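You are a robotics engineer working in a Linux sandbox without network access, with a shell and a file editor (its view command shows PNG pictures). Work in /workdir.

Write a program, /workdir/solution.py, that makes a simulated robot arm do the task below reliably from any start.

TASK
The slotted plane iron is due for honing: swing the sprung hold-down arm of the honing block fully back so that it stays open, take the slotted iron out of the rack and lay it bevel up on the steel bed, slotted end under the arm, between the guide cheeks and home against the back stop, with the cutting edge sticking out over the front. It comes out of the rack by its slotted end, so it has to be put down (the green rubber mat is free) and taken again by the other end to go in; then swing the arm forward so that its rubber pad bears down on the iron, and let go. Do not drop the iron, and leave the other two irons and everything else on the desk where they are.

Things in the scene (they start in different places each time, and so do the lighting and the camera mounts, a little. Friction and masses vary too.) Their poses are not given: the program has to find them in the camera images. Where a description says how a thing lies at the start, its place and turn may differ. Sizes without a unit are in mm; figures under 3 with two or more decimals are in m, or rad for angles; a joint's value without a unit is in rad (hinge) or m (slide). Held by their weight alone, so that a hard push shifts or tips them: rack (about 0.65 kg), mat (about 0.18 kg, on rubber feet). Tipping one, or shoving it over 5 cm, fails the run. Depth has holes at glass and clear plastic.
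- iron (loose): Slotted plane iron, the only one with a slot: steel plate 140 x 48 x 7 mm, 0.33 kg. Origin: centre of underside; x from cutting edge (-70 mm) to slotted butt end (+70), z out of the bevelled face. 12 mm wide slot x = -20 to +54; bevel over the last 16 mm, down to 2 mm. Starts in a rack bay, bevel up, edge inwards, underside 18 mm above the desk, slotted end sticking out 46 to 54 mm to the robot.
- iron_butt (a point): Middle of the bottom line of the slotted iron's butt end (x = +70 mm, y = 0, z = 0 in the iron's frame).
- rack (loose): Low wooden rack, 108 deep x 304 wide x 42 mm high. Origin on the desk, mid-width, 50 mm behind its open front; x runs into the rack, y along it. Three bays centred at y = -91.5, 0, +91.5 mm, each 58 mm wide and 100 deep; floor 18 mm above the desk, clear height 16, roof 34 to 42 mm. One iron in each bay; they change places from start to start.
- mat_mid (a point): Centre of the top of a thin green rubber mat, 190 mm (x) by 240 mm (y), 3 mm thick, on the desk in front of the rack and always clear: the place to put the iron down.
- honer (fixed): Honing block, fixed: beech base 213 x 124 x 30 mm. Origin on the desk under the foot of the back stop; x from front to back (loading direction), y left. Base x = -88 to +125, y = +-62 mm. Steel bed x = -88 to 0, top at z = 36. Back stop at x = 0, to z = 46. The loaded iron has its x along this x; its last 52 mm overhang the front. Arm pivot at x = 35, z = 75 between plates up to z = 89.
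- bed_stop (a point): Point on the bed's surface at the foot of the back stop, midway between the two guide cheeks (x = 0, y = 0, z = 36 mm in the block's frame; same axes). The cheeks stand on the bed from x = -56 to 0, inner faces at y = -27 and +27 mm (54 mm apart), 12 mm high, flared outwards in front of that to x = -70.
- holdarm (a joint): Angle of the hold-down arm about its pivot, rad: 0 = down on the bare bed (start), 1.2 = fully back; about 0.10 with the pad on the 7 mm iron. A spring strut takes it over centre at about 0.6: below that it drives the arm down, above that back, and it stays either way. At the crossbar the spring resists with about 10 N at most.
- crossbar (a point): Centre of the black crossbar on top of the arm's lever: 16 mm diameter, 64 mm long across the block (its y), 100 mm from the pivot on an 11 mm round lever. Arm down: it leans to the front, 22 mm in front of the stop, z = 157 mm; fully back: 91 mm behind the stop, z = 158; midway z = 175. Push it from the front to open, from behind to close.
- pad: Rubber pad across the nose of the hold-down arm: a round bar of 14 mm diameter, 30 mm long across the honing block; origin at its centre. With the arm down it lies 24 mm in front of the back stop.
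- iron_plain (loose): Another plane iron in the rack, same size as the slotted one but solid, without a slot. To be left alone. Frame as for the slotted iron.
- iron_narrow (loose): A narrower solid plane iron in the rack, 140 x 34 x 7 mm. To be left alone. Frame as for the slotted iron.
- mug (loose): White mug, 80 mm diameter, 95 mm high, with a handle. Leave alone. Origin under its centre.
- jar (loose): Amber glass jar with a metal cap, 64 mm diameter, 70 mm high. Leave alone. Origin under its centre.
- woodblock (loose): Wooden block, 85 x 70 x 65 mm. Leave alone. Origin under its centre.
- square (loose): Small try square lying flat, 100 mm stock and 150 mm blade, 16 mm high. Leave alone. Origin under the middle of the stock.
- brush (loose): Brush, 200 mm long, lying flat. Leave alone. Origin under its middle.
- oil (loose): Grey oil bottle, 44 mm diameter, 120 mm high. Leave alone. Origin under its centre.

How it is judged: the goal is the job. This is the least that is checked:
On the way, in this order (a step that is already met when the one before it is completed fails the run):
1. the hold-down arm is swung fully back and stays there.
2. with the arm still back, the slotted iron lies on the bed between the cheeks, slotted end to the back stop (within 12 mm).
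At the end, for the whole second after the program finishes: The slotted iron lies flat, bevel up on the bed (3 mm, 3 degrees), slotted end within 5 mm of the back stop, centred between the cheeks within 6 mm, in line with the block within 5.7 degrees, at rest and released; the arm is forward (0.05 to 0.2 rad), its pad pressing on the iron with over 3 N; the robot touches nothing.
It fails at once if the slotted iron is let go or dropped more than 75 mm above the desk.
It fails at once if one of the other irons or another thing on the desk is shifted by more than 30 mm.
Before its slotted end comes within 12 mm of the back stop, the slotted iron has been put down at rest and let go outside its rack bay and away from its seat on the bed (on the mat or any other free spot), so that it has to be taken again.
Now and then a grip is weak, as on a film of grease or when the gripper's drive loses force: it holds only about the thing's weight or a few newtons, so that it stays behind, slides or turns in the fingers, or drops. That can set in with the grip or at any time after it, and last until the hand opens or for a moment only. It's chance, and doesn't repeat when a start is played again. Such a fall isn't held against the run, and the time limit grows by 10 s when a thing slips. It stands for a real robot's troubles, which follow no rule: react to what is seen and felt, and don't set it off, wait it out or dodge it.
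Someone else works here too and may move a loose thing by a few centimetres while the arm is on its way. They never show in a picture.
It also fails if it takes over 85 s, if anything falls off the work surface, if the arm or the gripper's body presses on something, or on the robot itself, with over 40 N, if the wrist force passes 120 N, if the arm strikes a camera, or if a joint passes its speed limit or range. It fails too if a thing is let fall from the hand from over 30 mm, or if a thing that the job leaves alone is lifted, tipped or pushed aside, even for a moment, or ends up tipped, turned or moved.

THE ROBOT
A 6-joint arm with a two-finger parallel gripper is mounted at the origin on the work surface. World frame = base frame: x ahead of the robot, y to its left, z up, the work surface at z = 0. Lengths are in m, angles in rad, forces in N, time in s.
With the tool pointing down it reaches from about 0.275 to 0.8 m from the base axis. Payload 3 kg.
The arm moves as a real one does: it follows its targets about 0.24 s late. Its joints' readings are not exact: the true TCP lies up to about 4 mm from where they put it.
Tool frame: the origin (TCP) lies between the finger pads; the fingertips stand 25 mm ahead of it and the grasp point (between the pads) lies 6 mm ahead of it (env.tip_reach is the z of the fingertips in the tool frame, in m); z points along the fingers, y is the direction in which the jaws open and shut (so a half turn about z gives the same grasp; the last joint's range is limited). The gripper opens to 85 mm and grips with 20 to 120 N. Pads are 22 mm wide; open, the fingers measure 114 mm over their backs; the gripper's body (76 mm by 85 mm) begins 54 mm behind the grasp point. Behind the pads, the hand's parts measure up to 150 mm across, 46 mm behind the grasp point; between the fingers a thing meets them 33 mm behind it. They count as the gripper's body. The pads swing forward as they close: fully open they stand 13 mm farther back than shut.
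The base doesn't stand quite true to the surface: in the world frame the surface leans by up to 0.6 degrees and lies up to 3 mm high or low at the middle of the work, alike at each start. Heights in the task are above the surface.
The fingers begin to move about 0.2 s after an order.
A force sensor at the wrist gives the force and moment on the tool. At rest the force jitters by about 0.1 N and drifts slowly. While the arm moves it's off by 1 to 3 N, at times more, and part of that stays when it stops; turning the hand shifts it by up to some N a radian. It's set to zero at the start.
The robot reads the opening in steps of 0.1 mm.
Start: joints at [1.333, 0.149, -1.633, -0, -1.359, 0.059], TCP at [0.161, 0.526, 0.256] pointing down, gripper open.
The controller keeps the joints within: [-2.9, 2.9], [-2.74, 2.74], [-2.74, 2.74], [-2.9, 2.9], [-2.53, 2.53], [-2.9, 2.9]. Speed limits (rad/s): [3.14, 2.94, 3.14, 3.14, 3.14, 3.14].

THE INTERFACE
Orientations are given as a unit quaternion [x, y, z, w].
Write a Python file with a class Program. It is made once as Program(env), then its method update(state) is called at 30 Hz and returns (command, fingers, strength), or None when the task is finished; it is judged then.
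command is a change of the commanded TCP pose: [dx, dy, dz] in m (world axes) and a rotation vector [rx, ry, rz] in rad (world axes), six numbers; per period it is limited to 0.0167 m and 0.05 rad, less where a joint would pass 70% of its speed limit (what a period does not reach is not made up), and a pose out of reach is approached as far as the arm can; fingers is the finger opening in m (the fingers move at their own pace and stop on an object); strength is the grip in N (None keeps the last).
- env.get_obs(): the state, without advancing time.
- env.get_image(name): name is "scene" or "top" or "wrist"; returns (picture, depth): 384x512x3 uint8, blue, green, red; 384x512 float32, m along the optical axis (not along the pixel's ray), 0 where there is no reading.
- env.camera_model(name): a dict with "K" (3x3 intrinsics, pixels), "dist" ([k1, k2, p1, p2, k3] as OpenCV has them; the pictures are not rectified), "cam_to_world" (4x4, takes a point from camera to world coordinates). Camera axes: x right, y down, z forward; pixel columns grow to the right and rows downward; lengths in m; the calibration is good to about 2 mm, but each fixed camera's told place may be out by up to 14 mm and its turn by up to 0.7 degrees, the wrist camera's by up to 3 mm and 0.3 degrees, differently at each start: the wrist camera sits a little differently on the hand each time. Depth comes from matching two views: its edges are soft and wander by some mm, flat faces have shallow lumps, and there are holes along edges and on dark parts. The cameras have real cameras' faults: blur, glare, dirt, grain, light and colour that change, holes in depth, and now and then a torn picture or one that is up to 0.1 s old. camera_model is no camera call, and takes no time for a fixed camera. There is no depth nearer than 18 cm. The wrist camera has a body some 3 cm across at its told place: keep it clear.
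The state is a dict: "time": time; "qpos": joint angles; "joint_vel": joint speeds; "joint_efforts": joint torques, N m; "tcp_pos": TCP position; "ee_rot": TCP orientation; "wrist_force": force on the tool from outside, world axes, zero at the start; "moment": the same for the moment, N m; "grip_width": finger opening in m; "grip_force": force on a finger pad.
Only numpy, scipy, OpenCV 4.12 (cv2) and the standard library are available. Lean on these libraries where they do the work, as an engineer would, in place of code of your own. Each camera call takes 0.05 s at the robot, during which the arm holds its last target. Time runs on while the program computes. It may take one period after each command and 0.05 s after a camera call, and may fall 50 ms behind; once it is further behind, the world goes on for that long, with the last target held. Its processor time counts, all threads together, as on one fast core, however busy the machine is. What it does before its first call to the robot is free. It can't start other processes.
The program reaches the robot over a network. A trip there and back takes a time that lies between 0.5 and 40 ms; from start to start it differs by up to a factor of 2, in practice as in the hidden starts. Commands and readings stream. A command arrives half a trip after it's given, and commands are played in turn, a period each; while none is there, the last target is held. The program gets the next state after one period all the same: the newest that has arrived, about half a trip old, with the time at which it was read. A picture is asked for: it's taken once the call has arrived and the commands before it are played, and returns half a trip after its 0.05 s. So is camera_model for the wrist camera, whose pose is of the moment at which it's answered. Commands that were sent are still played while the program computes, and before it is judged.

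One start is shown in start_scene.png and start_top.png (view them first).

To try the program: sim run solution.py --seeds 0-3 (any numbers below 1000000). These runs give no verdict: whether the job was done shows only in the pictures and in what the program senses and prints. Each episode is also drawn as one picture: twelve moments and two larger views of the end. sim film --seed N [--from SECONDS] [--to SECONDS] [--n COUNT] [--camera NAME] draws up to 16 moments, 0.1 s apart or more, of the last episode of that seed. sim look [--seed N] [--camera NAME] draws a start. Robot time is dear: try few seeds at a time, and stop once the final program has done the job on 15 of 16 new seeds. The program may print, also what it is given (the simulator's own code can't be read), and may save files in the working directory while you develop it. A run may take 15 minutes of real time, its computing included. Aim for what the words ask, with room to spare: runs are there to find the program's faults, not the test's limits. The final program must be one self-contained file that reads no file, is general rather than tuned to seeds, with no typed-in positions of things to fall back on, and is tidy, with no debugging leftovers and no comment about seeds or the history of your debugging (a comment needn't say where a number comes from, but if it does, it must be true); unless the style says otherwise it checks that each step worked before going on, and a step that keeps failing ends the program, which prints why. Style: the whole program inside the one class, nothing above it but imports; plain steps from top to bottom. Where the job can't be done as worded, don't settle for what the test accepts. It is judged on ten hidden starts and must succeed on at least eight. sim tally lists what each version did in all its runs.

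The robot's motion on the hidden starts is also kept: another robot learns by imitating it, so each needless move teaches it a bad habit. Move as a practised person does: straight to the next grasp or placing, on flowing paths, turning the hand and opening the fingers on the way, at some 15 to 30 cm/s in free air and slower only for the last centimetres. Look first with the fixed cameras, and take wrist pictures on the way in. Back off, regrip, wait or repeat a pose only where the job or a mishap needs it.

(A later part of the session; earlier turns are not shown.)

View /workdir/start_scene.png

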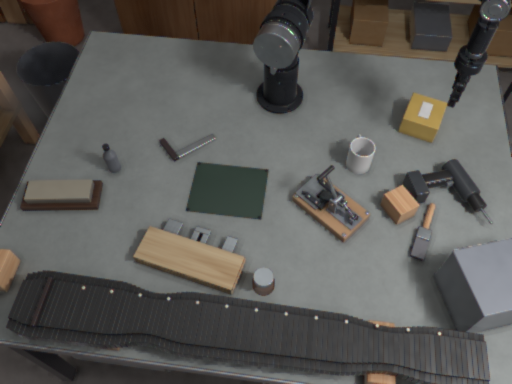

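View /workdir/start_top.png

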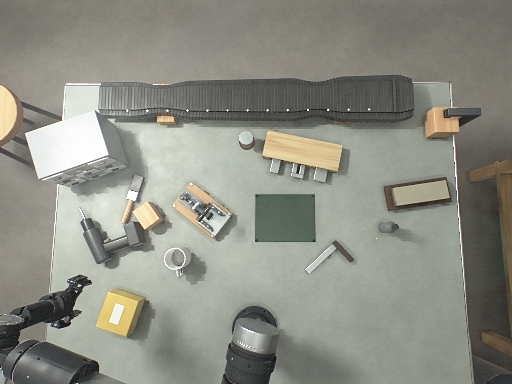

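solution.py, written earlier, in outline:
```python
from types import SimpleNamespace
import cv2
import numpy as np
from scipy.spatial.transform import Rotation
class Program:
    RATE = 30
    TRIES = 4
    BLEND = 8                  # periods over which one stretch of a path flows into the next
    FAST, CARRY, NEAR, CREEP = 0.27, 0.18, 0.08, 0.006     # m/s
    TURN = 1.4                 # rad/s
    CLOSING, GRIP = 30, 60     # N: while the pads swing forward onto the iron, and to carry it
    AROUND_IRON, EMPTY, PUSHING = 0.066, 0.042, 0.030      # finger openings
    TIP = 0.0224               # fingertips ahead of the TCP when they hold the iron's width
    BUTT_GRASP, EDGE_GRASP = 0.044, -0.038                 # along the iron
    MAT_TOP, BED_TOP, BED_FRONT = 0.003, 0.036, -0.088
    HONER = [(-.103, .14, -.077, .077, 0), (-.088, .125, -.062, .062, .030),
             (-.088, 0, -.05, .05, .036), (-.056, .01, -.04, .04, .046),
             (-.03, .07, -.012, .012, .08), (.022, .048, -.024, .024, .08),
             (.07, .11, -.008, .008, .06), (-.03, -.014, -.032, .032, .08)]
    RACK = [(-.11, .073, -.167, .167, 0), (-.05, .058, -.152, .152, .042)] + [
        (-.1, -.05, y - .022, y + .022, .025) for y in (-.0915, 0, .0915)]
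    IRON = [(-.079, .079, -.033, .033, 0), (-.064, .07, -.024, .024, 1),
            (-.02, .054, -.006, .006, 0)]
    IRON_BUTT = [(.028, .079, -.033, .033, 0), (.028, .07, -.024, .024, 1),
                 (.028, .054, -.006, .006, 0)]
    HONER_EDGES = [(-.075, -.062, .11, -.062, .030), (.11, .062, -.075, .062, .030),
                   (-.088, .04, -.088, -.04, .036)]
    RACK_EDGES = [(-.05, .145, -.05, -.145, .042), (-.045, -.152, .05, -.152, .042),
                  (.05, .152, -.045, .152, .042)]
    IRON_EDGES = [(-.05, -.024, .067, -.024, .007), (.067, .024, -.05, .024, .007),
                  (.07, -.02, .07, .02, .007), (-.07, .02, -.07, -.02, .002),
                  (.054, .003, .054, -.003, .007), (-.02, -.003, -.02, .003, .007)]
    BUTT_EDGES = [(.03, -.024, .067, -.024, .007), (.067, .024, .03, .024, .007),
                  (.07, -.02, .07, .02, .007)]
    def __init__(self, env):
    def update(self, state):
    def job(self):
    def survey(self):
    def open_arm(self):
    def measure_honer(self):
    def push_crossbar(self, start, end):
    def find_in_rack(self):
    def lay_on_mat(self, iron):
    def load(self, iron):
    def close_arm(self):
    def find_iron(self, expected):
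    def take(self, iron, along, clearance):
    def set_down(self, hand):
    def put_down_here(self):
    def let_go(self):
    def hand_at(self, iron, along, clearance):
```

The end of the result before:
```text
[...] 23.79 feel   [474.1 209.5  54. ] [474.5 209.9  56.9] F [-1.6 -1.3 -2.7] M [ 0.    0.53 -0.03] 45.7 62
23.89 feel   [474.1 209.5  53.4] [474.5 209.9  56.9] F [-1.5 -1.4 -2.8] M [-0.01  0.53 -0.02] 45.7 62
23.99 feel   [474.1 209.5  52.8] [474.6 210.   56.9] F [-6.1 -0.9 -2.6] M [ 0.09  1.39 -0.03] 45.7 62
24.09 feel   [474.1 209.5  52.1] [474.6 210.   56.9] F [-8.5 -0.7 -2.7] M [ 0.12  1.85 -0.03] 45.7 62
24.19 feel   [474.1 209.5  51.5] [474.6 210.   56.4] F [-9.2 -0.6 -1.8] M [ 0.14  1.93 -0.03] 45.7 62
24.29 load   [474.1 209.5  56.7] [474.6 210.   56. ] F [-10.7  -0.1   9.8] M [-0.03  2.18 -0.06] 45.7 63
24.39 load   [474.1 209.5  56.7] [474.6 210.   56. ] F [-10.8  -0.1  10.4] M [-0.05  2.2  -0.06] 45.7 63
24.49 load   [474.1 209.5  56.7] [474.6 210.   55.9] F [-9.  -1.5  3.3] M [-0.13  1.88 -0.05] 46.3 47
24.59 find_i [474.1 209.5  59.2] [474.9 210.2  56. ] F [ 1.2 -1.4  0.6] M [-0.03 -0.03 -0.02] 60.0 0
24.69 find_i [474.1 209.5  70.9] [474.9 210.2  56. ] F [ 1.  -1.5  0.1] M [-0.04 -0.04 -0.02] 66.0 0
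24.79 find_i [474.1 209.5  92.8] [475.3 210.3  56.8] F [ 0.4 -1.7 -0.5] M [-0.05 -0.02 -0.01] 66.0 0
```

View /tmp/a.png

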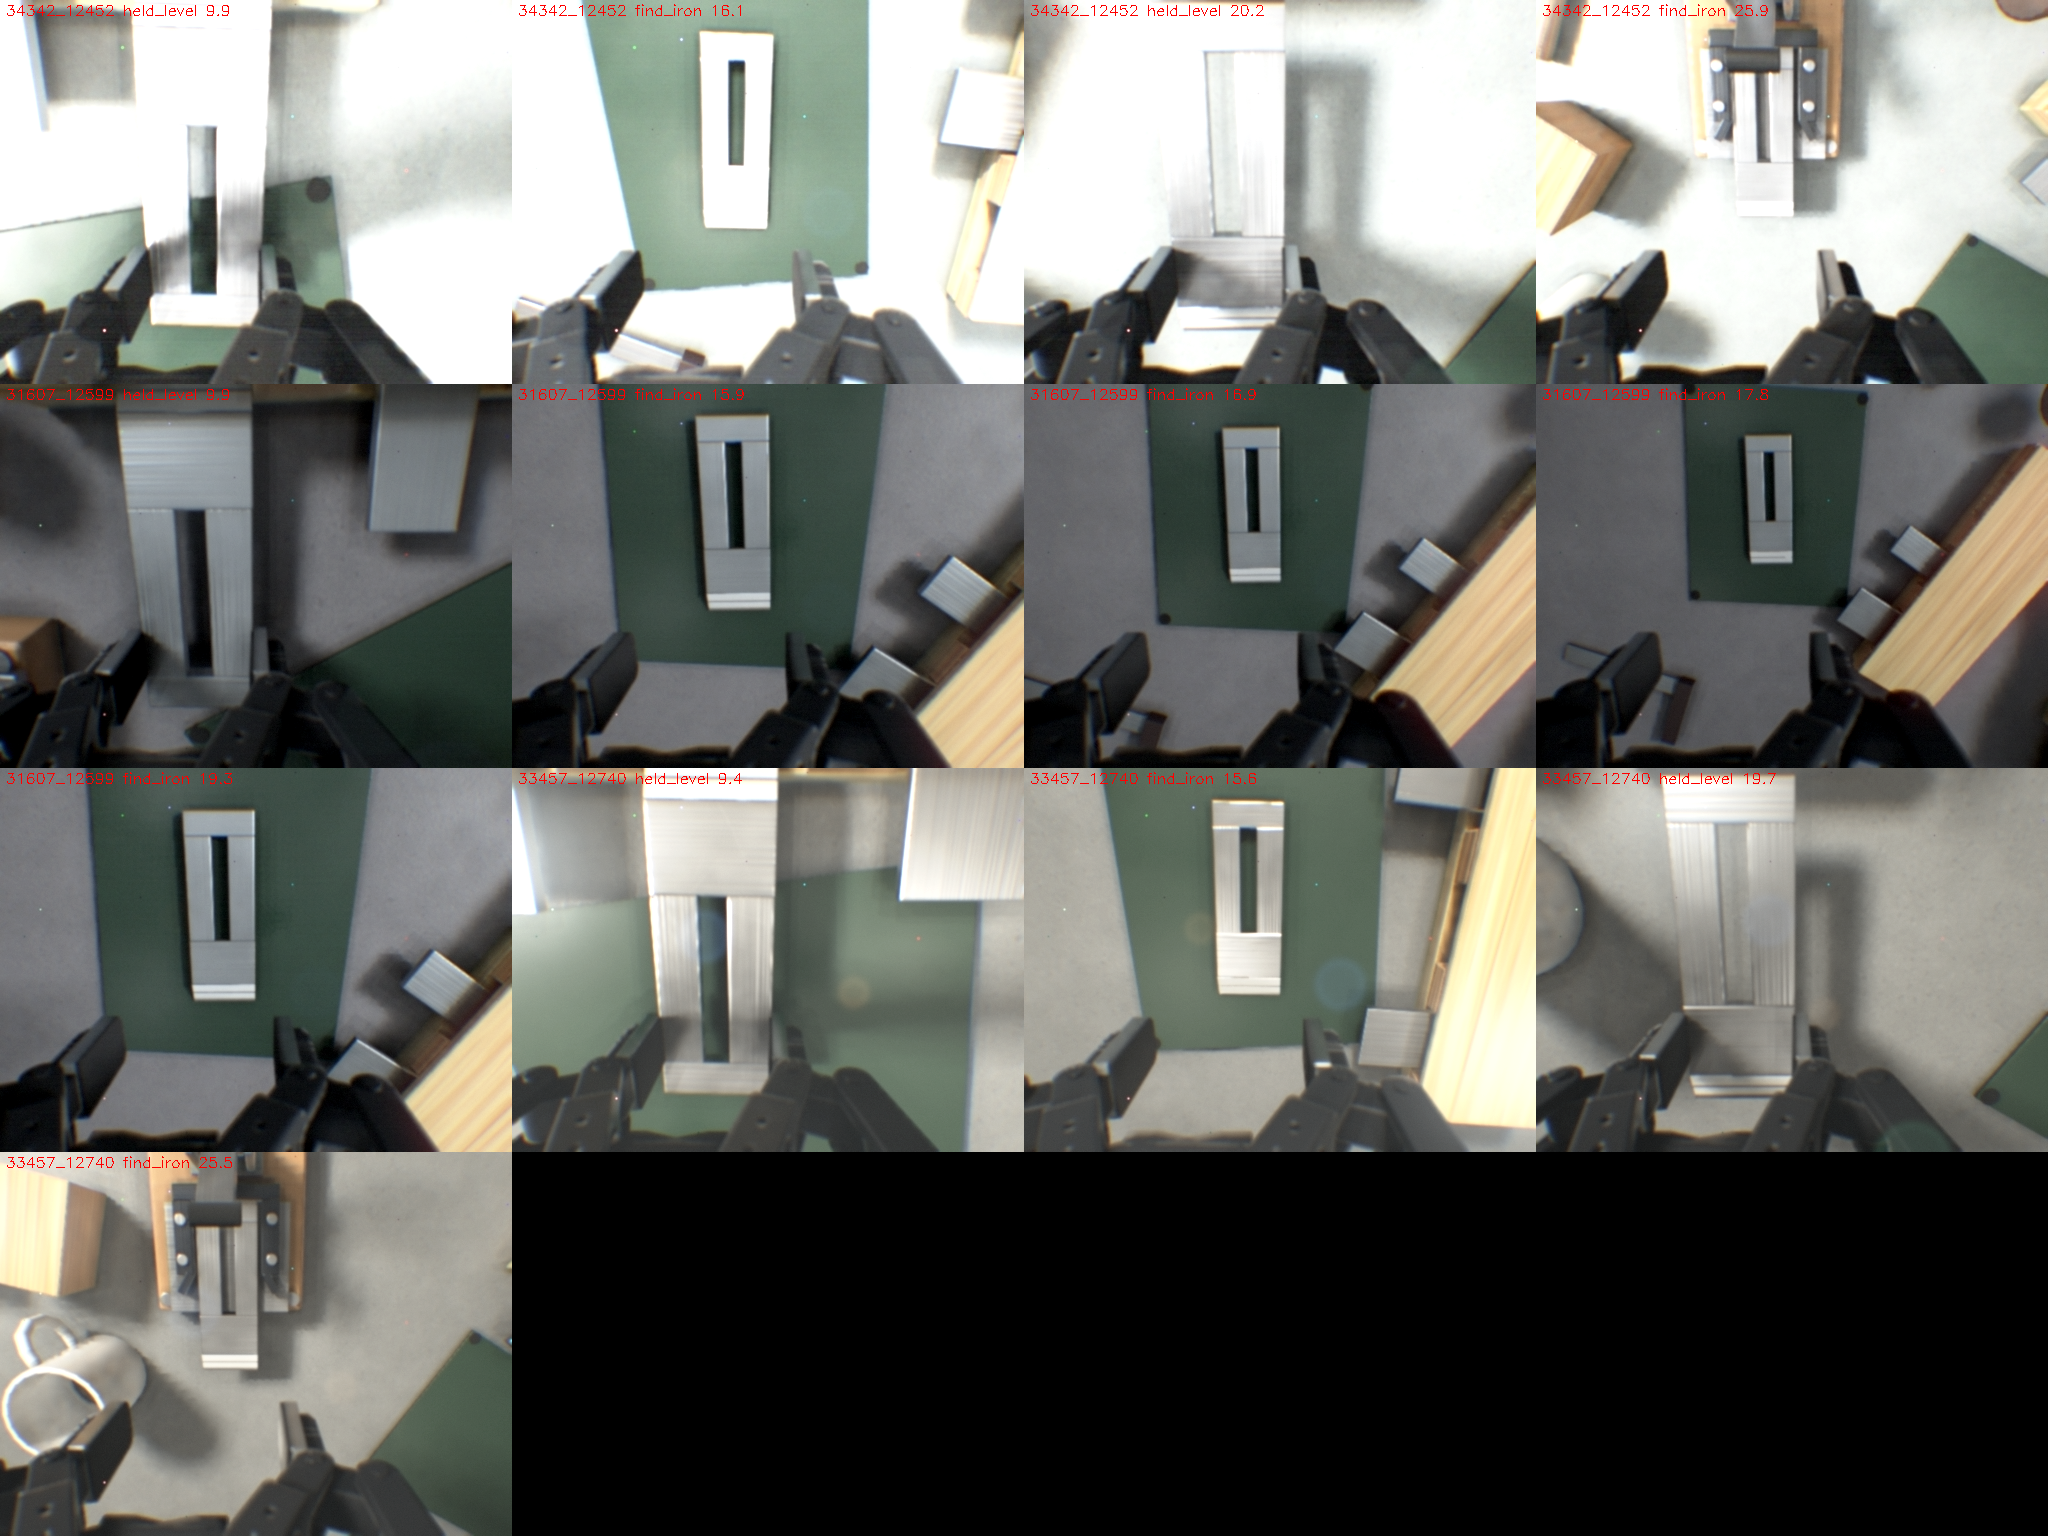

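```bash
cd /workdir; cat > rp.py <<'E'
import pickle,sys,cv2,numpy as np,time,glob
from solution import Program
np.set_printoptions(precision=1,suppress=True,linewidth=200)
def fmt(p): return None if p is None else np.r_[p[:3]*1e3,np.degrees(p[3:])]
class Env:
    tip_reach=.025
    def get_image(s,n): return s.im
    def camera_model(s,n): return s.m[n]
def load(tag):
    d=pickle.load(open(tag if '/' in tag else f'logs/{tag}.pkl','rb')); e=Env(); e.m=d['models']; e.im=d['pics'][0][1]
    p=Program(e); p.state=d['log'][0][0]; p.start(); p.cameras['wrist'].pose=d['mount']; p.honer=d['honer']; p.rack=d['rack']; return d,p
if __name__=='__main__':
  ims=[]
  for tag in sys.argv[1:]:
    d,p=load(tag)
    for n,im,st,w,g in d['pics']:
        if w=='find_iron':
            p.env.im=im; p.state=st; p.command=p.measured(); t=time.process_time(); v=p.look('wrist'); e=p.on(p.command,.038,0,0); e[2]=0
            r=p.detect_iron(v,e,True); print(tag,round(st['time'],1),fmt(r),p.last_misfit,p.in_slot,time.process_time()-t); ims.append(cv2.resize(p.dbg2.values*255,None,fx=2,fy=2,interpolation=0).astype('u1'))
  while len(ims)%4: ims.append(ims[0]*0)
  cv2.imwrite('/tmp/a.png',np.vstack([np.hstack(ims[i:i+4]) for i in range(0,len(ims),4)]))
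E
OMP_NUM_THREADS=1 python3 rp.py 34342_12452 31607_12599 33457_12740
```

View /tmp/a.png

```text
34342_12452 16.1 [ 418.8 -113.6    1.7   83.1    0. ] 0.09726233780384064 0 0.051625858999999996
34342_12452 25.9 None 0.40390172600746155 9 0.046863162000000014
31607_12599 15.9 [ 418.4 -114.2    3.1   93.1    0. ] 0.147080197930336 0 0.05052077799999993
31607_12599 16.9 None 0.177617147564888 35 0.04712350200000004
31607_12599 17.8 [ 418.  -113.2    2.3   93.3    0. ] 0.2514409124851227 0 0.04873512499999999
31607_12599 19.3 [ 418.5 -114.2    3.2   93.4    0. ] 0.16714714467525482 4 0.048194994000000047
33457_12740 15.6 [ 420.6 -116.2    2.2   85.9    0. ] 0.1298702210187912 0 0.04785117400000005
33457_12740 25.5 None 0.39883533120155334 4 0.04506972899999995
```

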